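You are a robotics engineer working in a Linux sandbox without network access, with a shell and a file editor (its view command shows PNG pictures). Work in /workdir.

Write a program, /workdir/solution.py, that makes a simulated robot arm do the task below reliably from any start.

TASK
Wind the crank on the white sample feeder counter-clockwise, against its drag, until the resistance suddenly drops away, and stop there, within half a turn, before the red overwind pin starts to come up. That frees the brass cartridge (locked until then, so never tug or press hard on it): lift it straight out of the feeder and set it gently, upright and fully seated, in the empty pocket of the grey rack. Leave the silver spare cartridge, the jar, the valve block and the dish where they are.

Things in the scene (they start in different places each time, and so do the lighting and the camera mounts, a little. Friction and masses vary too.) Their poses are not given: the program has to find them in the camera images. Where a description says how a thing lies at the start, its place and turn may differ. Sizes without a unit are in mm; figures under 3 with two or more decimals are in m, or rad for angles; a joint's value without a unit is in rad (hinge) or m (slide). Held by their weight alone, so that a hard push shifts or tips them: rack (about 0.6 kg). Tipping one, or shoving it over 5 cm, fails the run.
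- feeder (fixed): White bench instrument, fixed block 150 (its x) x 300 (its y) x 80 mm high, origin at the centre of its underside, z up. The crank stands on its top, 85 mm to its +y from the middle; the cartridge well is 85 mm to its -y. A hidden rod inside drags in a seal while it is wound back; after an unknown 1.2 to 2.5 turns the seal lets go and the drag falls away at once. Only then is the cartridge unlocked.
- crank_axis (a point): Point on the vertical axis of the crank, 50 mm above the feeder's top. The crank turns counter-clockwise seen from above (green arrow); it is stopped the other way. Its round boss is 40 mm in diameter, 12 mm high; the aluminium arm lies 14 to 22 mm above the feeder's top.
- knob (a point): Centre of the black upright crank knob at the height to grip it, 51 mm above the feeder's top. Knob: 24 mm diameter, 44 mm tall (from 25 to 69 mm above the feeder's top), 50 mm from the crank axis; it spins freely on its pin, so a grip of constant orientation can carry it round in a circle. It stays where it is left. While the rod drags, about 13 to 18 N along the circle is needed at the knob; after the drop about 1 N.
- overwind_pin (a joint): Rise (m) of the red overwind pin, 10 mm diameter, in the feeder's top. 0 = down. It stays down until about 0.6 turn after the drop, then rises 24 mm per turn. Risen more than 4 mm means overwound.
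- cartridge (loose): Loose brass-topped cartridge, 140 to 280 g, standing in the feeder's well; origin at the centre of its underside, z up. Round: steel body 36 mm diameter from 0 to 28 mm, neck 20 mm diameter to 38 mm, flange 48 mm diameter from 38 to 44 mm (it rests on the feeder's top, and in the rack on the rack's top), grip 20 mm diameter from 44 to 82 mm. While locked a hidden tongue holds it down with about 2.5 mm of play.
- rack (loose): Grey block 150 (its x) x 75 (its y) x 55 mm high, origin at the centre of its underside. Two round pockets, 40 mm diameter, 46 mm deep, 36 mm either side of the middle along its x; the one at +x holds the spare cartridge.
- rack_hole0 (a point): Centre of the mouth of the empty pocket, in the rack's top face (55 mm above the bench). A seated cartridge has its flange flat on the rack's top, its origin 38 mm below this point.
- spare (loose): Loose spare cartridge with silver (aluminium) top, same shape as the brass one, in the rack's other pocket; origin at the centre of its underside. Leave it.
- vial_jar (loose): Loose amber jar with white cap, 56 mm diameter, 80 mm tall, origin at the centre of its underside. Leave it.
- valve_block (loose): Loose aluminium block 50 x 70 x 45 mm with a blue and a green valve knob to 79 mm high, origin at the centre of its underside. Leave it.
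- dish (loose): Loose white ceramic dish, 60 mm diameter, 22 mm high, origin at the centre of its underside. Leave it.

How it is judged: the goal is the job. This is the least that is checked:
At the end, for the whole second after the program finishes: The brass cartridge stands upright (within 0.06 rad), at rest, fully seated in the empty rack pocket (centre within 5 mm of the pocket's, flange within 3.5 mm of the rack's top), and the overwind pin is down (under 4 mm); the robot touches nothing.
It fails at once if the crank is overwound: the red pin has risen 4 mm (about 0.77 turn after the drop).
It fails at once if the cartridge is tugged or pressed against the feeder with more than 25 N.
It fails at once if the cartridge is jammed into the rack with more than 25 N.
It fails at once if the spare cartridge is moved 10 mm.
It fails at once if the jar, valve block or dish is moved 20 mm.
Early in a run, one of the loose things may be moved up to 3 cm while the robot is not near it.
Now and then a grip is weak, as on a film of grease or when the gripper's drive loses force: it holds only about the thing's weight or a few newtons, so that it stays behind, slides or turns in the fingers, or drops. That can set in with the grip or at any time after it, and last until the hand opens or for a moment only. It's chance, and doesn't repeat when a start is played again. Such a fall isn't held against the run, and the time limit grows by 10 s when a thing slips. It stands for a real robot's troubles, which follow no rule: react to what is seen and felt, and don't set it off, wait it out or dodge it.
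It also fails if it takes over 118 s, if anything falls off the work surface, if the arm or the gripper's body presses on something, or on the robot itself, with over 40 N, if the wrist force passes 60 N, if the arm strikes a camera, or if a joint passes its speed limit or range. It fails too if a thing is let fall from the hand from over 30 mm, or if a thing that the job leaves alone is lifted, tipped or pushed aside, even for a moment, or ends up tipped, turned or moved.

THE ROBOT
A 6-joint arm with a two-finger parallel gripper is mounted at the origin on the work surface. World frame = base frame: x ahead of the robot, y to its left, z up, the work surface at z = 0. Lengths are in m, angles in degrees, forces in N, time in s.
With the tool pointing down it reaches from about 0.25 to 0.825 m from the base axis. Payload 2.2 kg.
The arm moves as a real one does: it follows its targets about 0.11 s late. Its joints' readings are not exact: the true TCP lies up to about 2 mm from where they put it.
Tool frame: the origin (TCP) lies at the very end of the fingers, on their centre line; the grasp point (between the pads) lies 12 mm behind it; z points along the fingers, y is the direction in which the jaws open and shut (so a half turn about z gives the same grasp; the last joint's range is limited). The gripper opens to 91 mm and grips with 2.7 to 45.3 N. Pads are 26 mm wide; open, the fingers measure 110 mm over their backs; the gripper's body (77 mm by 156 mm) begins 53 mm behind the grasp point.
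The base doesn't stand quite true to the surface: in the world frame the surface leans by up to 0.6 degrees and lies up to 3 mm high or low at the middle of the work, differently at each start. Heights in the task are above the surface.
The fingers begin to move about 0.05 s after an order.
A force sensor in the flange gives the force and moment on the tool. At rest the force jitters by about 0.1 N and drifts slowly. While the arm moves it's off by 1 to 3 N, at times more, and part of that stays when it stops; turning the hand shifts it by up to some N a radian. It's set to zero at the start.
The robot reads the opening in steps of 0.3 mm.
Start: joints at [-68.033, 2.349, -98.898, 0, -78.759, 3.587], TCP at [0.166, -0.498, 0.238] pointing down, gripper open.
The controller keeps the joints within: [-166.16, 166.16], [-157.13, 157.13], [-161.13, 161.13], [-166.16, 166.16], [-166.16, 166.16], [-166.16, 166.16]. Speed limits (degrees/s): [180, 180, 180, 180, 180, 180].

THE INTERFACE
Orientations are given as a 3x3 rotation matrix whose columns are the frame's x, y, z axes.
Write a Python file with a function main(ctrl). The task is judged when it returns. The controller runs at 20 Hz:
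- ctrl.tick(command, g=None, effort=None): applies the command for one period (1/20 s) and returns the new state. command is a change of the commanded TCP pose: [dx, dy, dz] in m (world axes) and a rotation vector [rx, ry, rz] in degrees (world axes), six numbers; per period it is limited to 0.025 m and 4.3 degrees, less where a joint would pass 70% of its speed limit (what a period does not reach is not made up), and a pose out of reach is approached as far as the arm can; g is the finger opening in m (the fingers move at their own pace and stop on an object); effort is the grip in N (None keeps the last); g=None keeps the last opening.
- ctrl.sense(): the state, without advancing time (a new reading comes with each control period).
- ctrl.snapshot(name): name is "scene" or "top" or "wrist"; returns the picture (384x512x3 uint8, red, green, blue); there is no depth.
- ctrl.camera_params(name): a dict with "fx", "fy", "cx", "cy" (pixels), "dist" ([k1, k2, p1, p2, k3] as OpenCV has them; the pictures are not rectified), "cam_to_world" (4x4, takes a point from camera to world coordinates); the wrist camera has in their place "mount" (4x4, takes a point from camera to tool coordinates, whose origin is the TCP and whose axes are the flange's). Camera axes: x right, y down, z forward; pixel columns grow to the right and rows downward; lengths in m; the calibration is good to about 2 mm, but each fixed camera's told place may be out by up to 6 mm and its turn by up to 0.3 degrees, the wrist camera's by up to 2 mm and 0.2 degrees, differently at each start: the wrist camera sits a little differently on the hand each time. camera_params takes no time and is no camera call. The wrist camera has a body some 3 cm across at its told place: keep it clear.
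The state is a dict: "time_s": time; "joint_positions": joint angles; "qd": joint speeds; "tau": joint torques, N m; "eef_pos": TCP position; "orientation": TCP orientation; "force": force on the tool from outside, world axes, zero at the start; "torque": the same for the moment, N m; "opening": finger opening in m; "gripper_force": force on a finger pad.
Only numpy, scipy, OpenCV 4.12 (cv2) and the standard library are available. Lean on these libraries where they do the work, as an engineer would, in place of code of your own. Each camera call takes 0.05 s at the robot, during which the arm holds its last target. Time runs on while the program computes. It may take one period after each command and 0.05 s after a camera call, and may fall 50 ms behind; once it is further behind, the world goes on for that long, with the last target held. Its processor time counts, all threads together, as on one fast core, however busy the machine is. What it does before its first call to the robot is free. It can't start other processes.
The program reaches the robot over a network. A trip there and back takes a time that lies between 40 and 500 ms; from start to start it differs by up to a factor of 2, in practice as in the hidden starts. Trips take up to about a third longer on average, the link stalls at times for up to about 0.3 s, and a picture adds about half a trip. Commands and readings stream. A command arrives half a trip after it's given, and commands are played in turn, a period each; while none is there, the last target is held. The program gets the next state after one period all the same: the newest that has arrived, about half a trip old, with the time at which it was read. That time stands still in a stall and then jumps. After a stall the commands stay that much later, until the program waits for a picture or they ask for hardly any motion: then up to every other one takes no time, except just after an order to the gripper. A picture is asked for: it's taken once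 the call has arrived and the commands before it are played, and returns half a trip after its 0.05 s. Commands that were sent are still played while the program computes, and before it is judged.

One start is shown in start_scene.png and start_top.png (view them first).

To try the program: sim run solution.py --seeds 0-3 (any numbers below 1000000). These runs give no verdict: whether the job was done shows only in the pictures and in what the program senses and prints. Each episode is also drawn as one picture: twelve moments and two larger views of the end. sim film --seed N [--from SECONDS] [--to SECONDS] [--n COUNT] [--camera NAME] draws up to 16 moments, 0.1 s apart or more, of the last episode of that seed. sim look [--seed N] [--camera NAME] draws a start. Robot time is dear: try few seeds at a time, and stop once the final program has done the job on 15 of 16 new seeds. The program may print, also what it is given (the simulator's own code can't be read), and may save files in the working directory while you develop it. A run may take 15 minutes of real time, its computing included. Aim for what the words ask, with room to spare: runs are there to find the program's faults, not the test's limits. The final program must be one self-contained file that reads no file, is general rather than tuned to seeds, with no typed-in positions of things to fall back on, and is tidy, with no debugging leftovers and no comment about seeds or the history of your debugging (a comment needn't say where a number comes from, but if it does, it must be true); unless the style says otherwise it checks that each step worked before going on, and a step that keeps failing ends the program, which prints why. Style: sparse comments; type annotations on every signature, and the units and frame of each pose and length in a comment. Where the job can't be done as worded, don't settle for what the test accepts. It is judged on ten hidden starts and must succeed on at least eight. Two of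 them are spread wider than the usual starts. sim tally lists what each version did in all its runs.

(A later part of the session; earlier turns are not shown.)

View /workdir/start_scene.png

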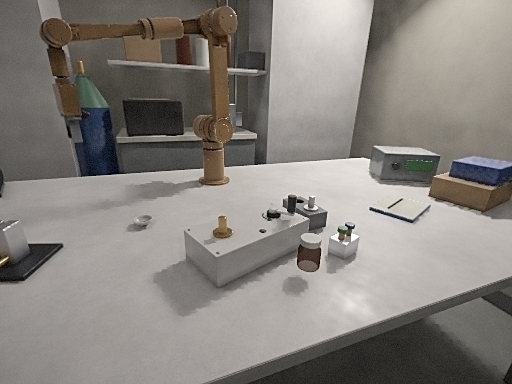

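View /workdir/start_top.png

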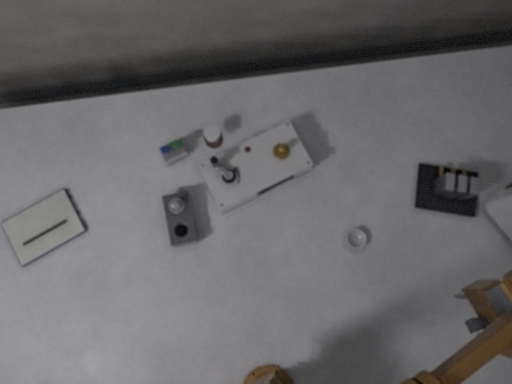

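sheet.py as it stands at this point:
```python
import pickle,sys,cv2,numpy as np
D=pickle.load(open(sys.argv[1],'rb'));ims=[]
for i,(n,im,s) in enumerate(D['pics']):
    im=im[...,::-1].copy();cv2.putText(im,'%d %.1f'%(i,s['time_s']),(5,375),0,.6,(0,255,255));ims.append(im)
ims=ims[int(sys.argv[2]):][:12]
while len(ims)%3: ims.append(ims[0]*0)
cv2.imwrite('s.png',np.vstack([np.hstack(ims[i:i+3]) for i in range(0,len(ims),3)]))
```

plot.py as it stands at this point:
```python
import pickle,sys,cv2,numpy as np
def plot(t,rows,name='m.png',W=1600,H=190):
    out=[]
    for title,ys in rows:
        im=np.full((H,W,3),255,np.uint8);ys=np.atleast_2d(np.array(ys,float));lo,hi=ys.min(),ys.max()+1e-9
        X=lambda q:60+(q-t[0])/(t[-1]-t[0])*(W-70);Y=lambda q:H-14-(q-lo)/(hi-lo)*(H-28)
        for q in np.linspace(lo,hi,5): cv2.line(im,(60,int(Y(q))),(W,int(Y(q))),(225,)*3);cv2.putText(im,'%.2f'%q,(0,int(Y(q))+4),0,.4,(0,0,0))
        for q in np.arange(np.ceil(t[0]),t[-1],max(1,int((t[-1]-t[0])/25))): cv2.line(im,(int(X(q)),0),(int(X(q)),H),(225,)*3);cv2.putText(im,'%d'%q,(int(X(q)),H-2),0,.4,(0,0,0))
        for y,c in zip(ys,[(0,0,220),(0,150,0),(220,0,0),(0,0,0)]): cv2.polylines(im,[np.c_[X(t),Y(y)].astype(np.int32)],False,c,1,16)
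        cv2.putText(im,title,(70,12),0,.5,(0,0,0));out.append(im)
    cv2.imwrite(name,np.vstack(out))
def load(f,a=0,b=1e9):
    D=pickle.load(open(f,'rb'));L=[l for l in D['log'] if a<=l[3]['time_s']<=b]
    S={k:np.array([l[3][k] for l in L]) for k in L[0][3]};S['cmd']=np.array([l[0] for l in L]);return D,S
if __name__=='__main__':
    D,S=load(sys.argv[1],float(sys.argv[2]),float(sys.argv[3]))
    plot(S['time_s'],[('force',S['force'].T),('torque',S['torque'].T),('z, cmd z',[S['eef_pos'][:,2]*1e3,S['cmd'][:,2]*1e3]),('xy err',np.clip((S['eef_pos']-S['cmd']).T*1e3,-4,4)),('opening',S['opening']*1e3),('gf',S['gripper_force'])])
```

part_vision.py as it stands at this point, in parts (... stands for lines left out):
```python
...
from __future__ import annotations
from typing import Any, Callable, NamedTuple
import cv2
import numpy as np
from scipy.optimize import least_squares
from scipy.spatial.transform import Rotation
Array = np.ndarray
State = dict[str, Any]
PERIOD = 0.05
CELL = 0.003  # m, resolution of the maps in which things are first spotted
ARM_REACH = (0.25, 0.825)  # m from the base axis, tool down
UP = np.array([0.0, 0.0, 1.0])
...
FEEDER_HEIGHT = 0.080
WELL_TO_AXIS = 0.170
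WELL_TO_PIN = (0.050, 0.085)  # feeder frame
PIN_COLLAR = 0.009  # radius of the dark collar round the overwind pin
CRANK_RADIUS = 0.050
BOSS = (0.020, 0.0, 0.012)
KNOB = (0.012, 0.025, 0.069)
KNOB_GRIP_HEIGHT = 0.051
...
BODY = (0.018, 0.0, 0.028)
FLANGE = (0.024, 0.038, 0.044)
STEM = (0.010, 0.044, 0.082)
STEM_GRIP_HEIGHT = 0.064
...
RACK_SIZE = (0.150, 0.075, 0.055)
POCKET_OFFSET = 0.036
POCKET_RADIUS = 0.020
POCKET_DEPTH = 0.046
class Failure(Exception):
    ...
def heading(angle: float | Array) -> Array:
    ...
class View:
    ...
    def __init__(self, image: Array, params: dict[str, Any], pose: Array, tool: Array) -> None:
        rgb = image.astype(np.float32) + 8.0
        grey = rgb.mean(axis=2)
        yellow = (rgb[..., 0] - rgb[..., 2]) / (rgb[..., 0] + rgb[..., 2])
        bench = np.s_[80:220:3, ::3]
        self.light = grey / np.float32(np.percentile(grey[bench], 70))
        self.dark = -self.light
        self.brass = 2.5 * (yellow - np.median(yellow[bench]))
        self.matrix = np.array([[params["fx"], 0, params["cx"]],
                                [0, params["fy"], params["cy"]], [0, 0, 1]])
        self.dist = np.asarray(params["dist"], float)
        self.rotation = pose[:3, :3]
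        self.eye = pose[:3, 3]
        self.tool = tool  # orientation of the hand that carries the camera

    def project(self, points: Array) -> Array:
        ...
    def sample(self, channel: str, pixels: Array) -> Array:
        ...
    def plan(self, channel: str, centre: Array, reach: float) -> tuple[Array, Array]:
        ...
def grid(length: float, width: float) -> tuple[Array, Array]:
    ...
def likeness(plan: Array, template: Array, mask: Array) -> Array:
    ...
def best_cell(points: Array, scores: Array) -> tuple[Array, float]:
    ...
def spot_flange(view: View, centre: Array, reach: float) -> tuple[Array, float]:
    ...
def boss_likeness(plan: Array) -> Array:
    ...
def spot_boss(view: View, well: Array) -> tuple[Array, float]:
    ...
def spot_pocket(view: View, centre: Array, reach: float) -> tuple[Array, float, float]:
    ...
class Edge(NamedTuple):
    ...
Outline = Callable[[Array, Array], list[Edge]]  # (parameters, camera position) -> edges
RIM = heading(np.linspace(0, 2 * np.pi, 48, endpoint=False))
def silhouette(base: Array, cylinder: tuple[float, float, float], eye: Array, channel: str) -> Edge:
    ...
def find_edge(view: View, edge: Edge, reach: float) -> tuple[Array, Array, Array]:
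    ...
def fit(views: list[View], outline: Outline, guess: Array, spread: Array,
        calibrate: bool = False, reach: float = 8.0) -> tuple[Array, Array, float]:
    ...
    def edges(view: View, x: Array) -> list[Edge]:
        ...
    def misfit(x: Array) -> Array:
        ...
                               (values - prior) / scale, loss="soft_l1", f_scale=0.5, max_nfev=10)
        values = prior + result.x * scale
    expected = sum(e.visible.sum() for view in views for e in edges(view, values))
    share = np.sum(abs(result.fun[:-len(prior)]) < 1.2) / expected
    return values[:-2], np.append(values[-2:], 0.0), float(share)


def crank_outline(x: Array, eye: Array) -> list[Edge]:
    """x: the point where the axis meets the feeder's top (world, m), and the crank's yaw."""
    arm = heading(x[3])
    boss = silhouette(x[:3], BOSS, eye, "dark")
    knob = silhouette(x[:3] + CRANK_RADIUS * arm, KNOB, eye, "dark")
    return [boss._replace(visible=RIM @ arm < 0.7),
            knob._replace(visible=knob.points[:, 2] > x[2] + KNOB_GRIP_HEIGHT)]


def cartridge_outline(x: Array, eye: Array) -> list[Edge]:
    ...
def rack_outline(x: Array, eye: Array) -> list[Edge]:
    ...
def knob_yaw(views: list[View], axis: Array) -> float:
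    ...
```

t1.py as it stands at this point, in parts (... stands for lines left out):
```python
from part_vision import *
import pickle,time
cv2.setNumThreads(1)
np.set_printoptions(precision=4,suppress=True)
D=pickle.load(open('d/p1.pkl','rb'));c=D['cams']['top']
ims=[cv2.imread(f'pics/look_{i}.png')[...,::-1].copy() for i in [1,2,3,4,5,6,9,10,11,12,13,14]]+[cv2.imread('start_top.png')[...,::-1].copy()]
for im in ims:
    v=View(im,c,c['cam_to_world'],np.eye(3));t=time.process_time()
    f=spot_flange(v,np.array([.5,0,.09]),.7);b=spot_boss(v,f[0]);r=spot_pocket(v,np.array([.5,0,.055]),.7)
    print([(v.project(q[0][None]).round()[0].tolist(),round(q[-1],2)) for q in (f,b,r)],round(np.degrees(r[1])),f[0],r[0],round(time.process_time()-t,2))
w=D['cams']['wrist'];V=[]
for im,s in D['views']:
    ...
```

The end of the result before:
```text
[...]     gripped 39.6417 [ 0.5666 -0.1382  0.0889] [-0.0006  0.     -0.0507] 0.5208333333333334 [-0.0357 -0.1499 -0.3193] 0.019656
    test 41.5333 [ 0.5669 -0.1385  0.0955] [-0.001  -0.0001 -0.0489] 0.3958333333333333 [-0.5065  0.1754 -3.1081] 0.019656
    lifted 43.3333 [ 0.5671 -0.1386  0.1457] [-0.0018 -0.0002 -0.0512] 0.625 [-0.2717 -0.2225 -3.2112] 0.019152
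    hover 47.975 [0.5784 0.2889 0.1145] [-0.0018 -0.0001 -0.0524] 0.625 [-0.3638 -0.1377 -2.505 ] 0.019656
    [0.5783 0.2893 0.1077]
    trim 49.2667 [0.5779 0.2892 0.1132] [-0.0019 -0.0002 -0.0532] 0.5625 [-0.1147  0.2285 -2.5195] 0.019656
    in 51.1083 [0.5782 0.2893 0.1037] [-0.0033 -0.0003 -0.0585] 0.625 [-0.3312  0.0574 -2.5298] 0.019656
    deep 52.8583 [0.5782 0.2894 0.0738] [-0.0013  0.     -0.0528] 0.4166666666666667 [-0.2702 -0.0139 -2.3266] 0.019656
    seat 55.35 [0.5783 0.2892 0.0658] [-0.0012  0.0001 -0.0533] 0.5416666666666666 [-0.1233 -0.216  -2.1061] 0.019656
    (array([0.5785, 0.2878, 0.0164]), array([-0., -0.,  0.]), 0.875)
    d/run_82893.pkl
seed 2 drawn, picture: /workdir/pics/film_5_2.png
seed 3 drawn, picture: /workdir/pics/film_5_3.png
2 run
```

```bash
cd /workdir; python3 sheet.py d/run_68621.pkl 7; python3 plot.py d/run_68621.pkl 10 66
```

View /workdir/s.png

View /workdir/m.png

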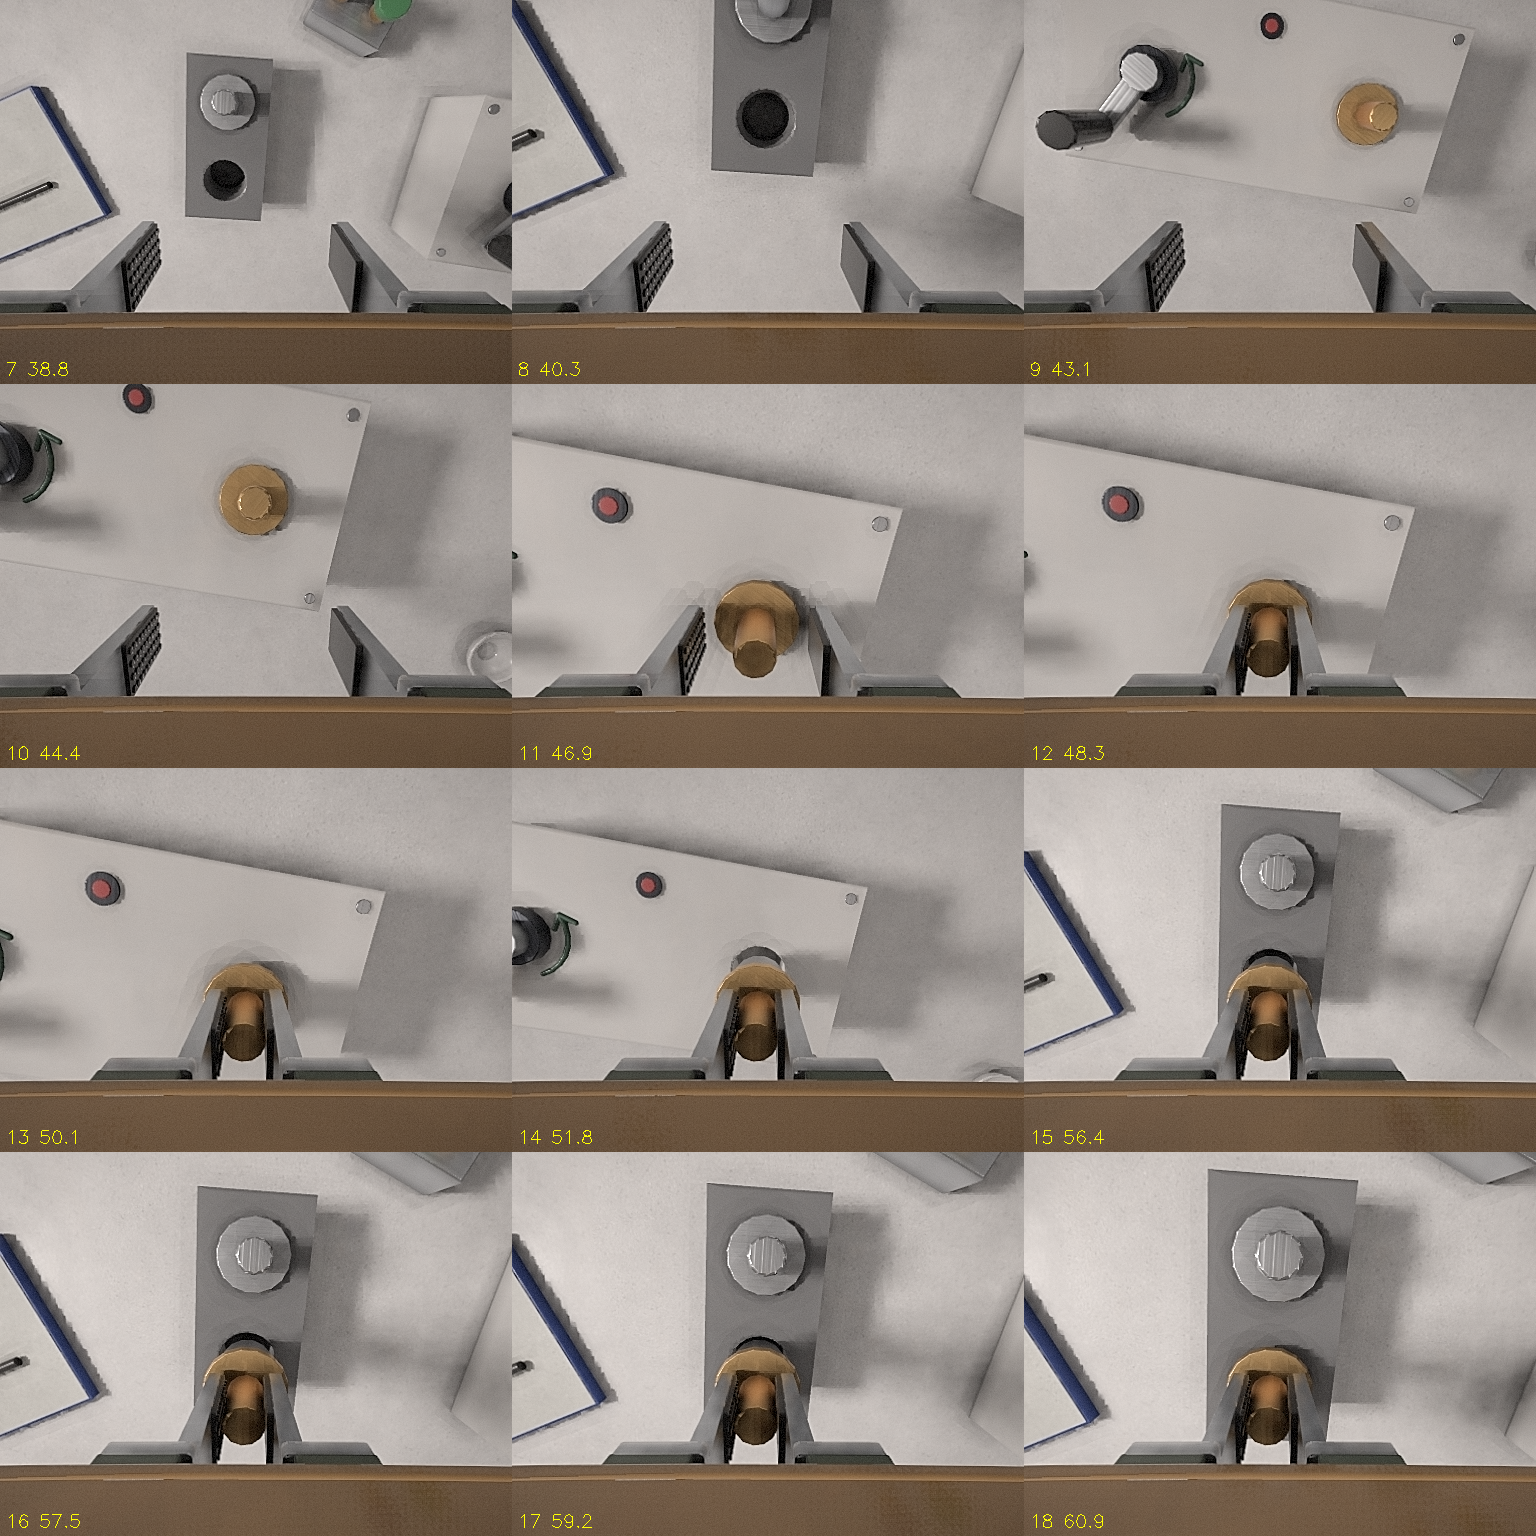

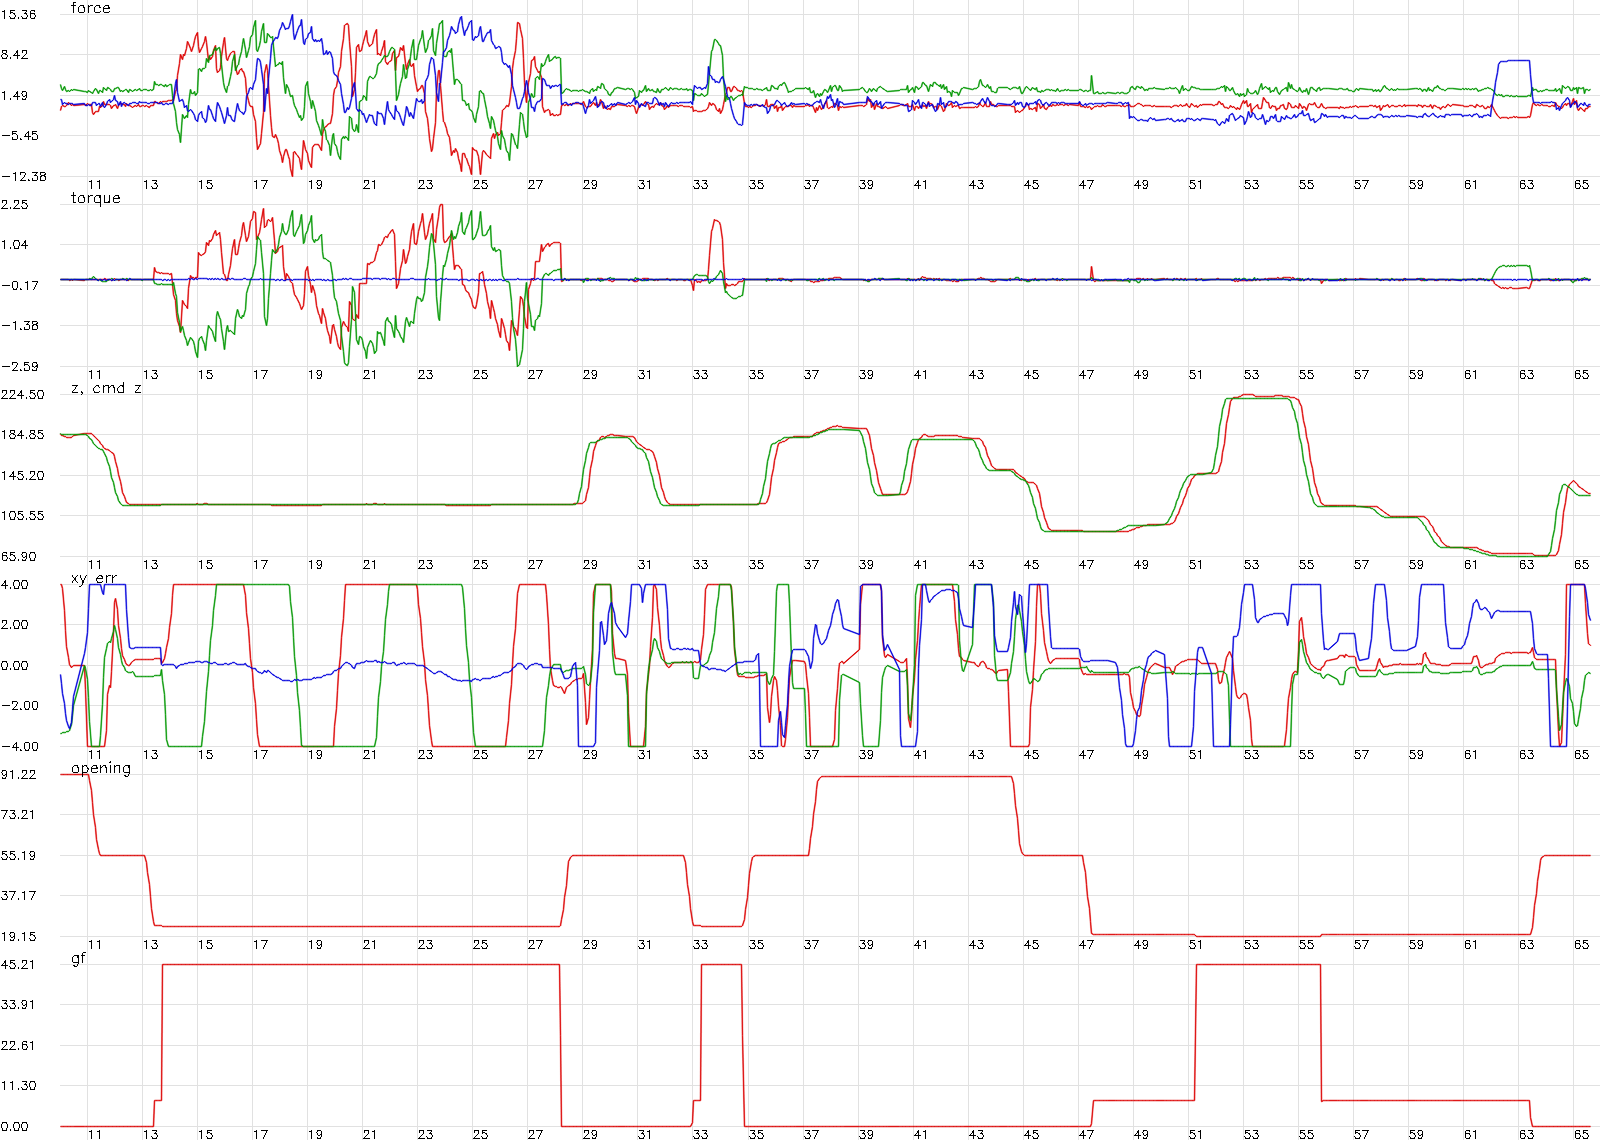

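```bash
cd /workdir; python3 -c "
from plot import *
np.set_printoptions(precision=2,suppress=True,linewidth=200)
D,S=load('d/run_68621.pkl',26.6,29.6)
for i in range(len(S['time_s'])): print(S['time_s'][i].round(2),(S['eef_pos'][i]-[.5638,.0704,.0767])*1e3,S['force'][i],S['torque'][i],S['opening'][i])
rows=[]
for f,c in (('d/run_68621.pkl',[.5638,.0704,0]),('d/run_82893.pkl',[.5762,.0322,0])):
  D,S=load(f,12.6,36)
  d=S['eef_pos']-c;a=np.arctan2(d[:,1],d[:,0]);F=S['force']-S['force'][0]
  t=np.arange(13,35,.05)
  rows+=[('ft',np.interp(t,S['time_s'],F[:,0]*np.sin(a)-F[:,1]*np.cos(a))),('fr',np.interp(t,S['time_s'],F[:,0]*np.cos(a)+F[:,1]*np.sin(a)))]
plot(t,rows)
"; sim film --seed 2 --from 27.4 --to 29.6 --n 12 --camera wrist
```

View /workdir/m.png

```text
26.64 [50.01  0.63 39.92] [13.84 -7.69 -0.87] [-1.67 -2.59  0.02] 0.023436
26.69 [49.89  3.07 39.93] [13.66 -3.63 -0.82] [-0.91 -2.54  0.  ] 0.023436
26.74 [49.57  6.26 39.93] [12.79 -1.55 -0.27] [-0.5 -2.4 -0. ] 0.023436
26.79 [49.1   9.31 39.91] [11.09 -1.83  0.86] [-0.6  -2.09  0.01] 0.023436
26.84 [48.57 12.03 39.86] [ 7.67 -2.97  1.27] [-0.8  -1.48 -0.01] 0.023436
26.89 [48.01 14.47 39.79] [ 3.56 -4.48  2.12] [-1.11 -0.65  0.  ] 0.023436
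26.94 [47.39 16.62 39.7 ] [ 0.2  -5.77  3.97] [-1.44 -0.1  -0.02] 0.023436
26.99 [46.52 18.65 39.75] [ 2.35 -5.62  3.17] [-1.47 -0.56 -0.02] 0.023436
27.04 [45.31 21.09 39.83] [3.68 0.16 1.86] [-0.32 -0.73  0.  ] 0.023436
27.09 [43.79 23.85 39.88] [5.25 1.05 0.73] [-0.11 -1.04 -0.01] 0.023436
27.14 [42.17 26.39 39.95] [ 7.36  1.69 -0.66] [ 0.03 -1.42  0.  ] 0.023436
27.19 [40.63 28.62 39.95] [ 7.59  1.07 -0.61] [-0.04 -1.4   0.01] 0.023436
27.24 [39.06 30.64 39.98] [ 8.03  1.3  -1.35] [-0.01 -1.52  0.  ] 0.023436
27.29 [37.22 32.76 39.97] [ 6.38  4.24 -0.32] [ 0.54 -1.22 -0.01] 0.023436
27.34 [34.86 35.18 39.96] [5.68 4.63 0.34] [ 0.53 -1.17  0.02] 0.023436
27.39 [32.76 37.09 39.97] [5.38 4.52 0.45] [ 0.53 -1.08  0.01] 0.023436
27.44 [30.72 38.74 39.98] [5.53 4.19 0.38] [ 0.53 -1.12 -0.  ] 0.023436
27.49 [28.53 40.31 39.97] [4.45 6.82 0.87] [ 1.04 -0.71 -0.  ] 0.023436
27.54 [25.57 42.28 39.86] [-0.47  6.43  4.38] [0.82 0.03 0.  ] 0.023436
27.59 [22.98 43.67 39.88] [-1.45  6.77  4.09] [ 0.94  0.13 -0.  ] 0.023436
27.64 [20.77 44.71 39.9 ] [-1.13  7.18  3.67] [0.97 0.18 0.01] 0.023436
27.69 [18.98 45.46 39.93] [-1.19  7.75  3.13] [ 1.03  0.17 -0.  ] 0.023436
27.74 [17.46 46.02 39.93] [-0.99  8.44  3.11] [ 1.08  0.11 -0.01] 0.023436
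27.79 [16.25 46.45 39.93] [-1.14  7.24  3.13] [ 0.99  0.17 -0.01] 0.023436
27.84 [15.3  46.76 39.94] [-1.97  7.48  2.6 ] [ 1.05  0.18 -0.01] 0.023436
27.89 [14.71 46.94 39.94] [-1.68  7.64  3.16] [1.08 0.22 0.  ] 0.023436
27.94 [14.46 47.01 39.94] [-1.97  7.88  2.91] [ 1.11  0.26 -0.02] 0.023436
27.99 [14.39 47.03 39.93] [-1.95  8.01  3.13] [ 1.09  0.27 -0.01] 0.023436
28.04 [14.38 47.04 39.94] [-1.84  7.72  3.15] [ 1.11  0.27 -0.01] 0.023436
28.09 [14.38 47.03 39.92] [-1.95  7.99  3.02] [1.11 0.28 0.  ] 0.023436
28.14 [14.38 47.03 39.92] [-1.92  7.93  3.26] [ 1.1   0.29 -0.01] 0.023436
28.19 [14.38 47.03 39.94] [-1.82  7.76  3.3 ] [ 1.07  0.31 -0.  ] 0.023688
28.24 [14.37 46.67 39.81] [-0.38  1.68 -0.11] [-0.07 -0.   -0.01] 0.02646
28.29 [14.15 46.65 39.6 ] [-0.13  1.98  0.05] [-0.03 -0.04 -0.  ] 0.030996
28.34 [14.08 46.67 39.45] [-0.29  2.22  0.14] [0.   0.02 0.01] 0.036288
28.39 [14.36 46.75 39.45] [-0.07  2.53  0.23] [-0.   -0.01 -0.02] 0.041832
28.44 [14.39 46.76 39.43] [-0.33  2.51 -0.12] [ 0.01  0.   -0.  ] 0.047376
28.49 [14.44 46.76 39.42] [-0.39  2.44 -0.16] [-0.01 -0.01 -0.02] 0.052164
28.54 [14.5  46.76 39.53] [-0.04  2.33 -0.08] [-0.01  0.01 -0.01] 0.053928
28.59 [14.59 46.79 39.79] [-0.16  2.17 -0.24] [-0.01  0.01 -0.01] 0.054683999999999996
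28.64 [14.67 46.81 40.01] [0.09 2.2  0.1 ] [-0.  0. -0.] 0.054936
28.69 [14.72 46.82 40.17] [0.04 2.22 0.03] [-0.   -0.01 -0.01] 0.054936
28.74 [14.75 46.84 40.24] [0.09 2.3  0.25] [-0.01 -0.   -0.01] 0.054936
28.79 [14.77 46.83 40.28] [-0.01  2.3   0.25] [ 0.01 -0.01 -0.01] 0.054936
28.84 [14.79 46.84 40.29] [0.08 2.09 0.27] [-0.   -0.02 -0.01] 0.054936
28.89 [14.79 46.85 40.29] [0.1  2.22 0.03] [-0.    0.01  0.01] 0.054936
28.94 [14.8  46.85 40.32] [-0.21  2.33 -0.  ] [-0.02  0.   -0.  ] 0.054936
28.99 [14.85 46.86 40.6 ] [0.04 2.36 0.05] [-0.01 -0.   -0.01] 0.054936
29.04 [15.06 46.91 41.66] [ 0.39  2.23 -0.51] [ 0.   -0.08 -0.01] 0.054936
29.09 [13.63 46.54 44.  ] [-0.47  2.04 -1.62] [ 0.    0.02 -0.  ] 0.054936
29.14 [12.54 46.09 48.98] [-0.71  2.12 -0.99] [-0.01  0.03 -0.02] 0.054936
29.19 [12.86 45.98 56.58] [-0.55  1.85 -0.33] [-0.01  0.01 -0.02] 0.054936
29.24 [13.75 46.06 65.71] [-0.5   1.74  0.78] [-0.01 -0.02 -0.01] 0.054936
29.29 [14.69 46.2  75.19] [-0.57  2.22  0.  ] [ 0.01 -0.03 -0.  ] 0.054936
29.34 [15.43 46.35 84.03] [0.11 2.53 0.34] [ 0.    0.   -0.01] 0.054936
29.39 [15.95 46.46 91.47] [0.15 2.   0.52] [ 0.   -0.   -0.01] 0.054936
29.44 [16.27 46.53 96.97] [-0.31  2.35  1.24] [ 0.   -0.01 -0.02] 0.054936
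29.49 [ 16.38  46.55 100.22] [0.2  2.33 0.41] [-0.01 -0.02 -0.02] 0.054936
29.54 [ 15.92  46.39 101.43] [-0.54  3.02 -0.71] [ 0.03  0.02 -0.  ] 0.054936
29.59 [ 16.02  45.57 103.23] [ 0.01  2.82 -0.24] [ 0.02 -0.02 -0.04] 0.054936
picture: /workdir/pics/part_0_2.png
```

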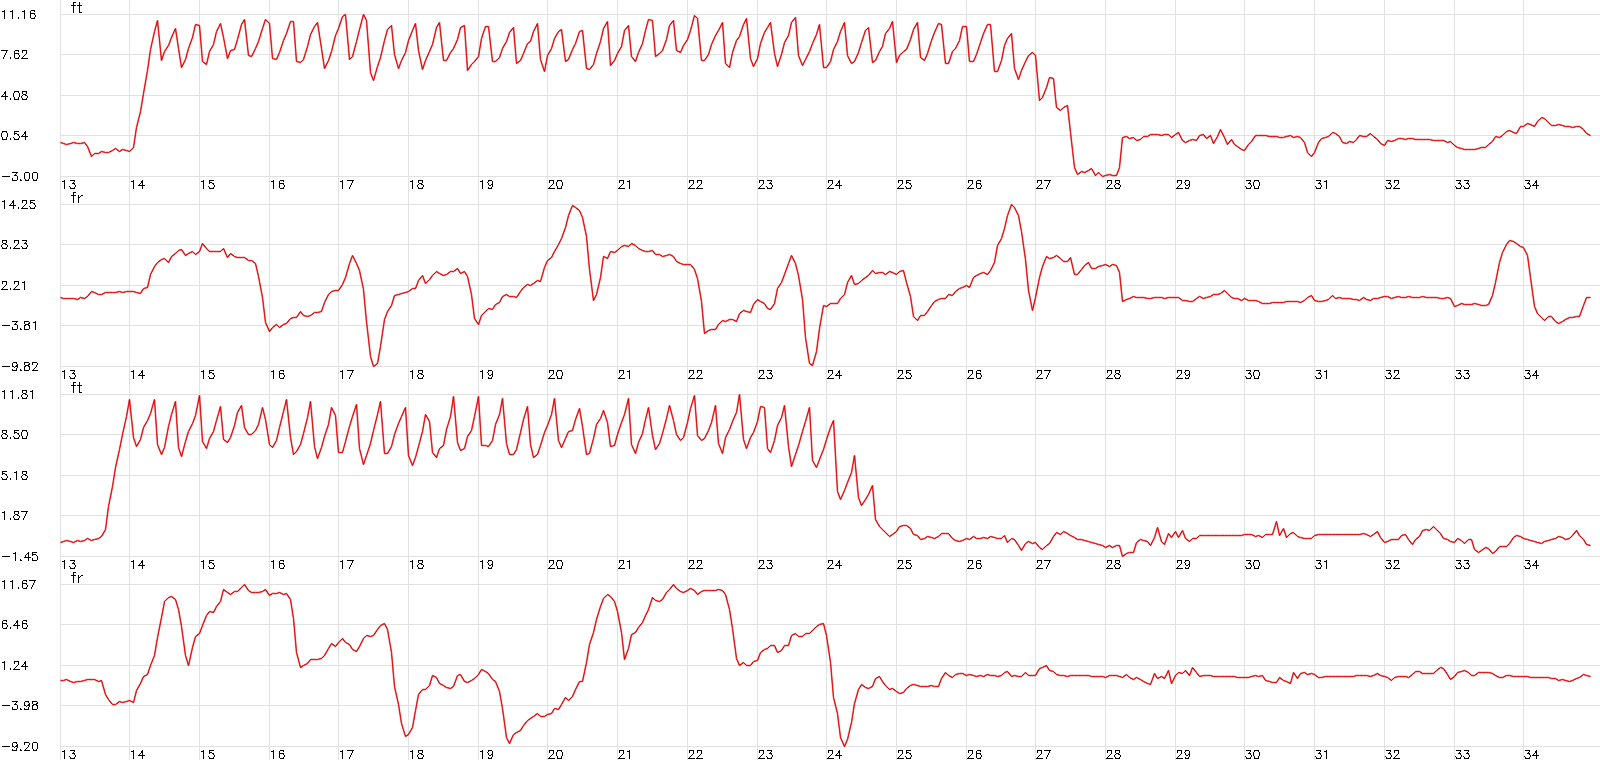

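```bash
cd /workdir; cat > t3.py <<'E'
from part_vision import *
import pickle
np.set_printoptions(precision=4,suppress=True,linewidth=200)
def views(f,off):
    D=pickle.load(open(f,'rb'));w=D['cams']['wrist'];V=[];M=w['mount'].copy();M[:2,3]+=off
    for n,im,s in D['pics']:
        T=np.eye(4);T[:3,:3]=s['orientation'];T[:3,3]=s['eef_pos'];V.append(View(im,w,T@M,s['orientation']));V[-1].im=im;V[-1].s=s
    return V
def draw(v,edges,k=3):
    im=cv2.resize(v.im[...,::-1],None,fx=k,fy=k,interpolation=cv2.INTER_CUBIC)
    for e in edges:
        for p in v.project(e.points)[e.visible]: cv2.circle(im,tuple(((p+.5)*k-.5).round().astype(int)),1,(0,0,255),-1)
    return im
def held(x,eye):
    fl=silhouette(x[:3],FLANGE,eye,'brass');st=silhouette(x[:3],STEM,eye,'brass')
    return [fl._replace(visible=RIM[:,0]>.6),st._replace(visible=RIM[:,0]<-.6)]
if __name__=='__main__':
  out=[]
  for f,off,i,g in (('d/run_68621.pkl',[.0018,-.0013],7,[.5714,.336,.055,-.068]),('d/run_82893.pkl',[-.0003,-.0008],None,[.5788,.2893,.055,.117])):
    V=views(f,off);g=np.array(g);sp=np.array([.01,.01,.006,.1])
    i=[k for k,v in enumerate(V) if v.eye[1]>.2][0];print([(k,round(v.s['time_s'],1)) for k,v in enumerate(V)])
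    for nm,o in (('sides',lambda x,e:rack_outline(x,e)[:1]),('floor',lambda x,e:rack_outline(x,e)[1:])):
        for idx in ([i],[i+1],[i,i+1],[i,i+1,-6]): print(nm,idx,fit([V[k] for k in idx],o,g,sp,reach=5)[::2])
    out.append(np.hstack([draw(V[k],rack_outline(g,V[k].eye))[:700,450:1050] for k in (i,i+1,-6)]))
    for v in V[-10:-1]:
        q=fit([v],held,v.s['eef_pos']-.052*UP,np.array([.005,.005,.01]));print(q[0]-v.s['eef_pos'],q[2])
  cv2.imwrite('m.png',np.vstack(out))
E
python3 t3.py
```

View /workdir/m.png

```text
[(0, 0.2), (1, 5.2), (2, 8.3), (3, 8.9), (4, 10.8), (5, 30.5), (6, 37.0), (7, 38.8), (8, 40.3), (9, 43.1), (10, 44.4), (11, 46.9), (12, 48.3), (13, 50.1), (14, 51.8), (15, 56.4), (16, 57.5), (17, 59.2), (18, 60.9), (19, 63.2), (20, 65.8)]
sides [7] (array([ 0.5714,  0.336 ,  0.0567, -0.0679]), 0.8125)
sides [8] (array([ 0.5714,  0.3358,  0.0563, -0.0677]), 0.475)
sides [7, 8] (array([ 0.5714,  0.3359,  0.0567, -0.0675]), 0.64375)
sides [7, 8, -6] (array([ 0.5716,  0.336 ,  0.057 , -0.0678]), 0.6416666666666667)
floor [7] (array([ 0.5711,  0.3363,  0.0559, -0.068 ]), 0.9130434782608695)
floor [8] (array([ 0.5732,  0.3367,  0.0674, -0.068 ]), 0.7083333333333334)
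floor [7, 8] (array([ 0.573 ,  0.3363,  0.0624, -0.068 ]), 0.7183098591549296)
floor [7, 8, -6] (array([ 0.5731,  0.3364,  0.0636, -0.068 ]), 0.5698924731182796)
[-0.002   0.0005 -0.055 ] 0.9666666666666667
[-0.001   0.0001 -0.0541] 0.9333333333333333
[-0.0012  0.     -0.0543] 0.8666666666666667
[-0.0033  0.0001 -0.0575] 1.0
[-0.0023  0.0001 -0.0562] 0.9333333333333333
[-0.0022  0.0001 -0.0562] 0.9333333333333333
[-0.0023  0.0002 -0.0563] 0.9333333333333333
[-0.0011  0.     -0.0544] 0.8333333333333334
[-0.0017  0.0001 -0.0552] 0.9666666666666667
[(0, 0.3), (1, 5.2), (2, 8.3), (3, 10.2), (4, 27.9), (5, 29.7), (6, 31.4), (7, 34.2), (8, 35.5), (9, 38.1), (10, 39.6), (11, 41.5), (12, 43.3), (13, 48.0), (14, 49.3), (15, 51.1), (16, 52.9), (17, 55.4), (18, 58.0)]
sides [5] (array([0.5786, 0.2895, 0.0555, 0.1178]), 1.0)
sides [6] (array([0.5785, 0.2891, 0.0551, 0.1181]), 0.475)
sides [5, 6] (array([0.5787, 0.2891, 0.0558, 0.1191]), 0.6928571428571428)
sides [5, 6, -6] (array([0.5786, 0.2892, 0.0556, 0.1176]), 0.6636363636363637)
floor [5] (array([0.5792, 0.2899, 0.0564, 0.117 ]), 0.76)
floor [6] (array([0.5803, 0.2902, 0.0641, 0.117 ]), 0.7291666666666666)
floor [5, 6] (array([0.58  , 0.2898, 0.0604, 0.117 ]), 0.7671232876712328)
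floor [5, 6, -6] (array([0.5801, 0.2897, 0.0606, 0.117 ]), 0.6041666666666666)
[-0.002   0.0007 -0.0533] 0.9666666666666667
[-0.0014  0.     -0.0531] 0.9
[-0.0023  0.     -0.0546] 0.8666666666666667
[-0.0032  0.0001 -0.0559] 0.9666666666666667
[-0.0025 -0.0001 -0.055 ] 0.9333333333333333
[-0.0024 -0.0001 -0.0546] 0.9666666666666667
[-0.0023 -0.     -0.0546] 0.8666666666666667
[-0.0018  0.0003 -0.0538] 1.0
[-0.0015  0.     -0.0531] 1.0
```

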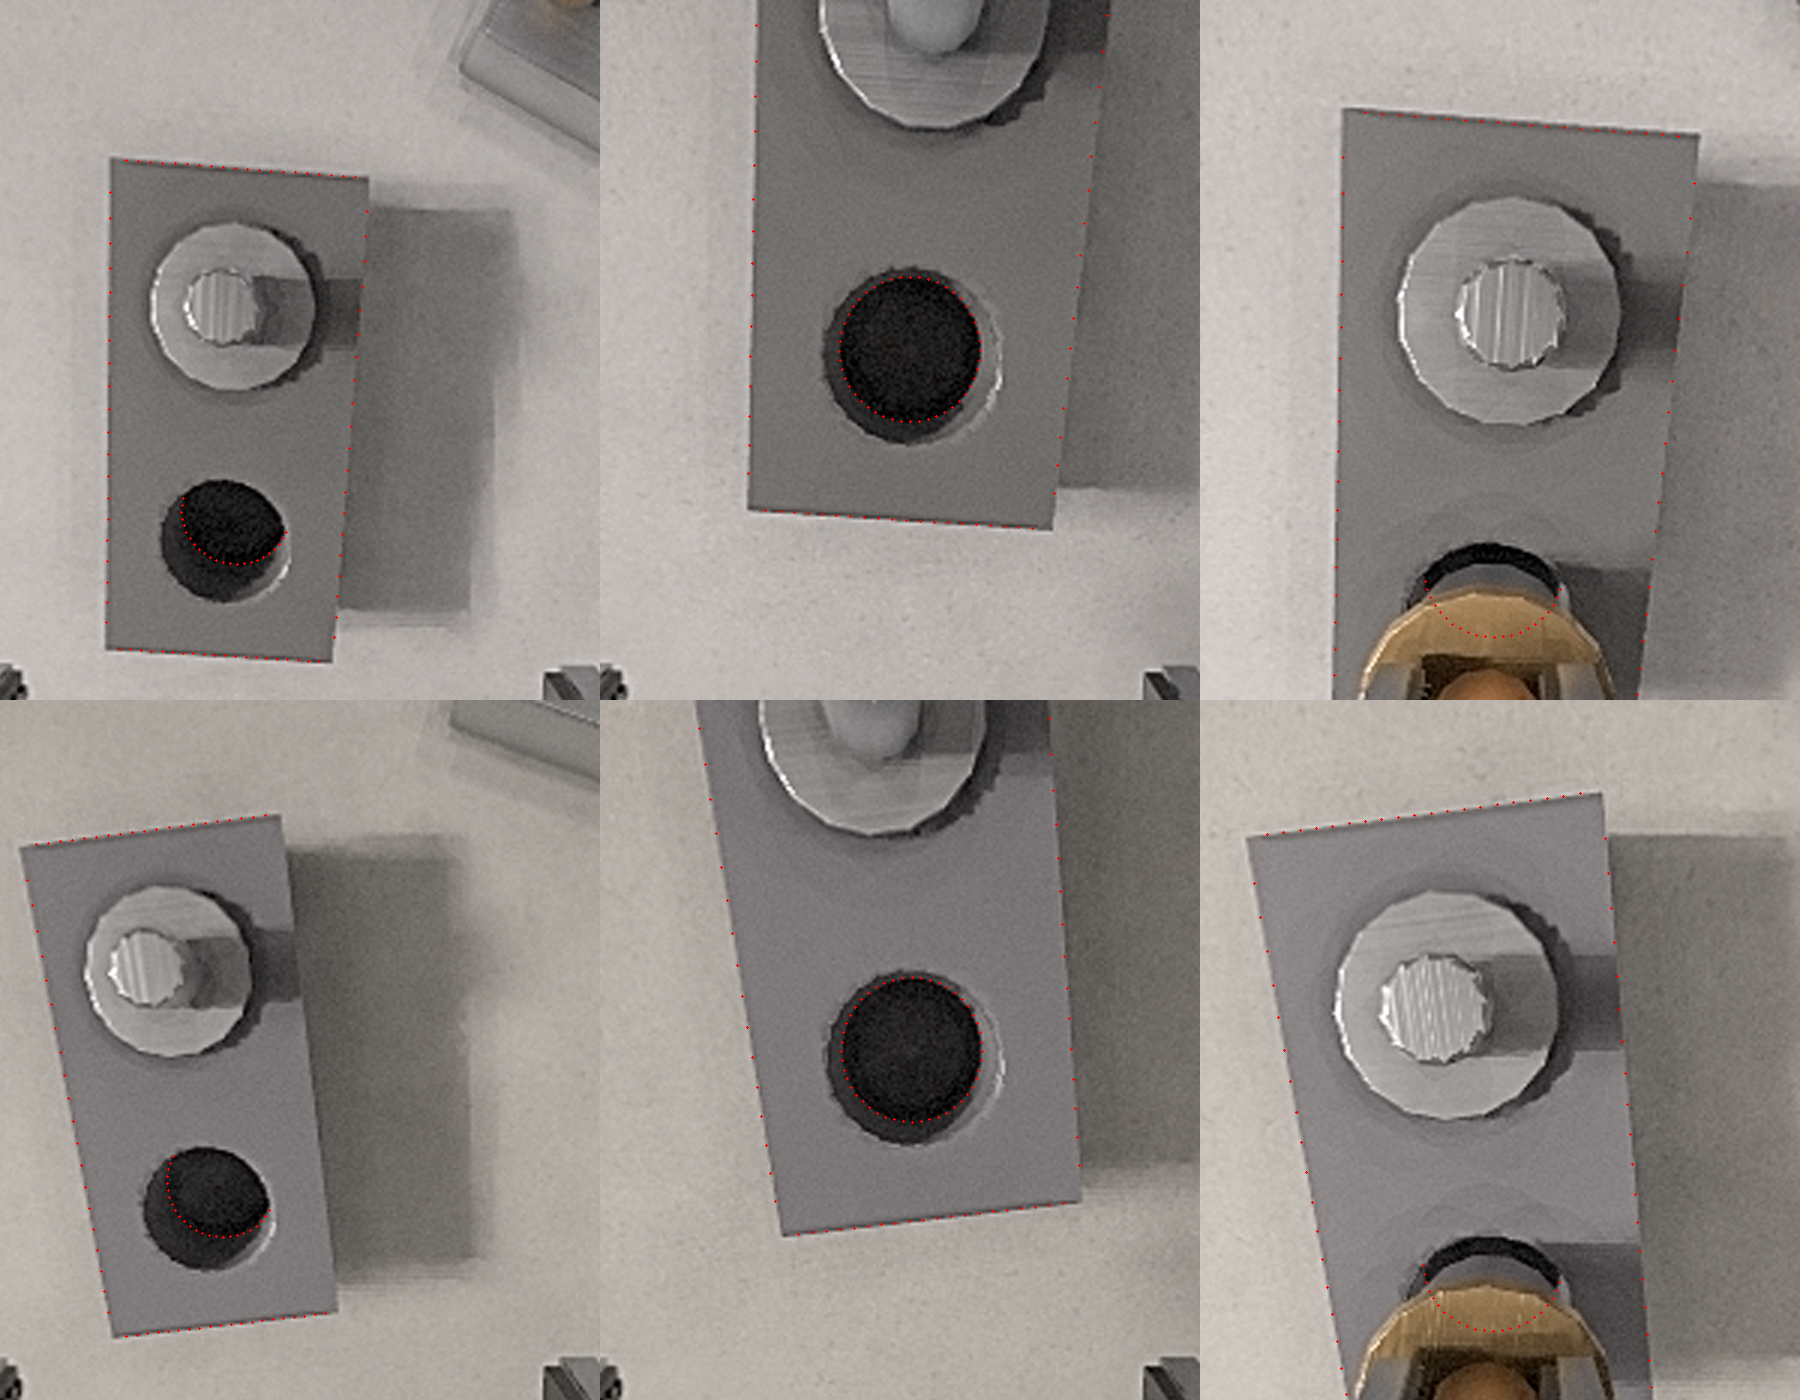

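```bash
cd /workdir; python3 - <<'E'
s=open('part_vision.py').read()
a=s.index('def fit(');b=s.index('def crank_outline')
s=s[:a]+'''def fit(views: list[View], outline: Outline, guess: Array, spread: tuple[float, ...],
        reach: float = 8.0, swell: float = 0.7, mount: float = 0.0) -> tuple[Array, Array, float]:
    """Fit an outline's parameters, expected within spread of guess, to edges within reach pixels.

    The whole outline may be swollen or shrunk by about swell pixels, and the camera may sit about
    mount m off its assumed place. Returns the parameters, that offset (tool frame, m), and the
    share of the outline that was found where the result puts it."""
    prior = np.append(guess, np.zeros(3))
    scale = np.append(spread, [mount, mount, swell])
    scaled, values = np.zeros(len(prior)), prior

    def edges(view: View, x: Array) -> list[Edge]:
        shift = view.tool[:, :2] @ x[-3:-1]
        # Carrying the eye along keeps each point on the same rim within one round.
        eye = view.eye + x[:3] - values[:3]
        return [e._replace(points=e.points - shift) for e in outline(x[:-3], eye)]

    def misfit(trial: Array) -> Array:
        x = prior + trial * scale
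        gaps = [((view.project(e.points) - found) * normals).sum(axis=1)[valid] + x[-1]
                for view, seen in zip(views, steps)
                for e, (found, normals, valid) in zip(edges(view, x), seen)]
        return np.concatenate(gaps + [trial])

    for pixels, loss in ((reach, "soft_l1"), (reach / 2, "cauchy"), (2.5, "cauchy"), (2.0, "cauchy")):
        steps = [[find_edge(view, e, pixels) for e in edges(view, values)] for view in views]
        result = least_squares(misfit, scaled, loss=loss, f_scale=0.7, max_nfev=12)
        scaled, values = result.x, prior + result.x * scale
    expected = sum(e.visible.sum() for view in views for e in edges(view, values))
    share = np.sum(abs(result.fun[:-len(prior)]) < 1.2) / expected
    return values[:-3], np.append(values[-3:-1], 0.0), float(share)


'''+s[b:]
s=s.replace('''        self.matrix =''','''        tint = np.median(rgb[bench][..., 0] / rgb[bench][..., 2])
        self.chroma = 3.0 * (rgb[..., 0] - tint * rgb[..., 2]) / white
        self.matrix =''').replace('''        self.light = grey / np.float32(np.percentile(grey[bench], 70))''','''        white = np.float32(np.percentile(grey[bench], 70))
        self.light = grey / white''')
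open('part_vision.py','w').write(s)
E
cat > t4.py <<'E'
from t3 import *
import part_vision as pv
for f,off,cr,ca,i in (('d/run_68621.pkl',[.0018,-.0013],[.5638,.0704,.08,.2046],[.5351,-.0975,.04],9),('d/run_82893.pkl',[-.0003,-.0008],[.5762,.0322,.08,5.535],[.567,-.138,.04],7)):
    V=views(f,[0,0]);ix=[1,3,4] if i==9 else [1,2,3]
    for sw in (0,.7): print('crank',sw,fit([V[k] for k in ix],crank_outline,np.array(cr),(.01,.01,.004,.2),swell=sw,mount=.003))
    V=views(f,off)
    for ch in ('brass','chroma'):
        o=lambda x,e:[silhouette(x[:3],FLANGE,e,ch)]
        for idx in ([i,i+1],[i+1,i+2],[i,i+1,i+2]): print(ch,idx,[fit([V[k] for k in idx],o,np.array(ca),(.01,.01,.01),swell=sw)[::2] for sw in (0,.7)])
        for v in V[-10:-1]:
            q=fit([v],lambda x,e:[k._replace(channel=ch) for k in held(x,e)],v.s['eef_pos']-.052*UP,(.005,.005,.01),swell=0);print('   ',q[0]-v.s['eef_pos'],v.tool.T@(q[0]-v.s['eef_pos']),q[2])
D=pickle.load(open('d/p1.pkl','rb'));c=D['cams']['top']
ims=[cv2.imread(f'pics/look_{i}.png')[...,::-1].copy() for i in [1,2,3,4,5,6,9,10,11,12,13,14]]+[cv2.imread('start_top.png')[...,::-1].copy()]
bc=pv.best_cell
for im in ims:
    v=View(im,c,c['cam_to_world'],np.eye(3));pv.best_cell=bc
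    f=spot_flange(v,np.array([.3,0,.09]),.7);b=spot_boss(v,f[0]);r=spot_pocket(v,np.array([.3,0,.055]),.7);o=[]
    for q,fn in ((f,lambda:spot_flange(v,np.array([.3,0,.09]),.7)),(b,lambda:spot_boss(v,f[0])),(r,lambda:spot_pocket(v,np.array([.3,0,.055]),.7))):
        pv.best_cell=lambda p,s:bc(p,s*(np.linalg.norm(p-q[0],axis=2)>(.06 if q is r else .025)));k=fn();o.append('%.2f/%.2f %s'%(q[-1],k[-1],v.project(k[0][None])[0].round()))
    print(o)
E
python3 t4.py
```

```text
crank 0 (array([0.5638, 0.0703, 0.0767, 0.2052]), array([ 0.0017, -0.0013,  0.    ]), 0.9242424242424242)
crank 0.7 (array([0.5635, 0.0703, 0.0801, 0.2048]), array([ 0.001 , -0.0014,  0.    ]), 0.9191919191919192)
brass [9, 10] [(array([ 0.5351, -0.0975,  0.0382]), 0.9791666666666666), (array([ 0.535 , -0.0977,  0.0375]), 0.9895833333333334)]
brass [10, 11] [(array([ 0.5351, -0.0975,  0.0394]), 0.8125), (array([ 0.5353, -0.0975,  0.0404]), 0.8125)]
brass [9, 10, 11] [(array([ 0.535 , -0.0974,  0.0389]), 0.8611111111111112), (array([ 0.535 , -0.0974,  0.0393]), 0.8819444444444444)]
    [-0.0019  0.0005 -0.0549] [-0.002  -0.0005  0.0549] 0.9666666666666667
    [-0.001   0.0002 -0.054 ] [-0.001  -0.0002  0.054 ] 0.9333333333333333
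    [-0.001   0.0002 -0.054 ] [-0.0011 -0.0002  0.054 ] 0.9
    [-0.0034  0.0001 -0.0575] [-0.0035 -0.0001  0.0575] 1.0
    [-0.0021  0.0002 -0.056 ] [-0.0022 -0.0002  0.056 ] 0.9333333333333333
    [-0.0022  0.0002 -0.0562] [-0.0022 -0.0003  0.0562] 0.9333333333333333
    [-0.0022  0.0003 -0.0561] [-0.0023 -0.0003  0.0561] 0.9333333333333333
    [-0.0015  0.0002 -0.0549] [-0.0016 -0.0002  0.0549] 0.8666666666666667
    [-0.0016  0.0001 -0.0551] [-0.0018 -0.0001  0.0551] 0.9666666666666667
chroma [9, 10] [(array([ 0.5351, -0.0973,  0.0379]), 1.0), (array([ 0.5352, -0.0972,  0.0388]), 1.0)]
chroma [10, 11] [(array([ 0.5351, -0.0971,  0.0392]), 0.78125), (array([ 0.5353, -0.0971,  0.0408]), 0.875)]
chroma [9, 10, 11] [(array([ 0.535 , -0.0971,  0.039 ]), 0.8611111111111112), (array([ 0.5351, -0.097 ,  0.0401]), 0.9305555555555556)]
    [-0.0022  0.0007 -0.0552] [-0.0023 -0.0007  0.0552] 1.0
    [-0.0013  0.0003 -0.0546] [-0.0014 -0.0004  0.0546] 0.9666666666666667
    [-0.0013  0.0003 -0.0544] [-0.0014 -0.0004  0.0544] 0.9666666666666667
    [-0.0013  0.0001 -0.0547] [-0.0014 -0.0001  0.0547] 0.9333333333333333
    [-0.002   0.0004 -0.0558] [-0.0021 -0.0005  0.0558] 0.9
    [-0.002   0.0004 -0.0558] [-0.002  -0.0005  0.0558] 0.9
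    [-0.002   0.0004 -0.0559] [-0.0021 -0.0005  0.0559] 0.9
    [-0.0019  0.0003 -0.0556] [-0.002  -0.0003  0.0556] 0.9666666666666667
    [-0.002   0.0002 -0.0554] [-0.0022 -0.0002  0.0554] 1.0
crank 0 (array([0.5762, 0.0322, 0.0756, 5.5349]), array([-0.0003, -0.0008,  0.    ]), 0.9487179487179487)
crank 0.7 (array([0.5759, 0.0325, 0.0789, 5.5342]), array([-0.0009, -0.0008,  0.    ]), 0.9641025641025641)
brass [7, 8] [(array([ 0.567 , -0.138 ,  0.0368]), 1.0), (array([ 0.567 , -0.1381,  0.0364]), 1.0)]
brass [8, 9] [(array([ 0.567 , -0.138 ,  0.0392]), 0.78125), (array([ 0.5673, -0.1379,  0.041 ]), 0.875)]
brass [7, 8, 9] [(array([ 0.5668, -0.1379,  0.0383]), 0.8472222222222222), (array([ 0.5668, -0.1378,  0.0393]), 0.8958333333333334)]
    [-0.002   0.0006 -0.0532] [-0.002  -0.0006  0.0532] 0.9666666666666667
    [-0.0013  0.0001 -0.053 ] [-0.0013 -0.0001  0.053 ] 0.9
    [-0.0021  0.     -0.0543] [-0.0021 -0.      0.0543] 0.9
    [-0.0032  0.0001 -0.0559] [-0.0033 -0.0001  0.0559] 0.9333333333333333
    [-0.0025 -0.     -0.0549] [-0.0026  0.      0.0549] 0.9333333333333333
    [-0.0024 -0.0001 -0.0546] [-0.0024  0.0001  0.0546] 0.9666666666666667
    [-0.0023 -0.     -0.0546] [-0.0024 -0.      0.0546] 0.8666666666666667
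    [-0.0019  0.0003 -0.0539] [-0.002  -0.0003  0.0539] 0.9666666666666667
    [-0.0014  0.     -0.0531] [-0.0015  0.      0.0531] 0.9666666666666667
chroma [7, 8] [(array([ 0.567 , -0.1378,  0.037 ]), 1.0), (array([ 0.567 , -0.1376,  0.0382]), 1.0)]
chroma [8, 9] [(array([ 0.5669, -0.1377,  0.039 ]), 0.7916666666666666), (array([ 0.5672, -0.1377,  0.0411]), 0.875)]
chroma [7, 8, 9] [(array([ 0.5668, -0.1377,  0.0384]), 0.8472222222222222), (array([ 0.5669, -0.1376,  0.0397]), 0.9097222222222222)]
    [-0.0023  0.0007 -0.0537] [-0.0024 -0.0006  0.0537] 1.0
    [-0.0017  0.0004 -0.0536] [-0.0017 -0.0004  0.0536] 0.8666666666666667
    [-0.0017  0.0003 -0.0534] [-0.0017 -0.0003  0.0534] 0.9
    [-0.0018 -0.0001 -0.0542] [-0.0019  0.0001  0.0542] 0.9
    [-0.0022  0.     -0.0543] [-0.0023 -0.      0.0543] 0.9
    [-0.0021 -0.     -0.0541] [-0.0021 -0.      0.0541] 0.9
    [-0.0022  0.0002 -0.0544] [-0.0023 -0.0002  0.0544] 0.8333333333333334
    [-0.0022  0.0003 -0.0545] [-0.0023 -0.0003  0.0545] 0.9666666666666667
    [-0.0018  0.     -0.0534] [-0.0018 -0.      0.0534] 0.9666666666666667
['0.97/0.57 [466. 308.]', '0.71/0.59 [230. 199.]', '0.84/0.68 [504. 302.]']
['0.97/0.68 [507. 285.]', '0.73/0.50 [217. 196.]', '0.80/0.61 [435. 377.]']
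['0.98/0.60 [469. 316.]', '0.74/0.47 [242. 183.]', '0.79/0.66 [504. 309.]']
['0.97/0.60 [454. 338.]', '0.68/0.56 [255. 164.]', '0.82/0.67 [480. 223.]']
['0.95/0.77 [507. 285.]', '0.79/0.47 [237. 162.]', '0.87/0.64 [435. 377.]']
['0.92/0.60 [464. 342.]', '0.71/0.53 [216. 218.]', '0.81/0.70 [477. 204.]']
['0.98/0.62 [464. 354.]', '0.77/0.49 [202. 213.]', '0.84/0.63 [496. 338.]']
['0.98/0.59 [456. 327.]', '0.77/0.45 [216. 219.]', '0.79/0.78 [111. 255.]']
['0.97/0.59 [466. 309.]', '0.74/0.48 [211. 228.]', '0.79/0.67 [503. 302.]']
['0.98/0.59 [444. 191.]', '0.83/0.49 [272. 199.]', '0.79/0.75 [503. 362.]']
['0.97/0.60 [461. 329.]', '0.68/0.45 [216. 224.]', '0.75/0.64 [497. 324.]']
['0.98/0.64 [445. 178.]', '0.73/0.52 [219. 232.]', '0.75/0.62 [432. 382.]']
['0.97/0.79 [508. 286.]', '0.76/0.49 [230. 185.]', '0.89/0.67 [419. 388.]']
```

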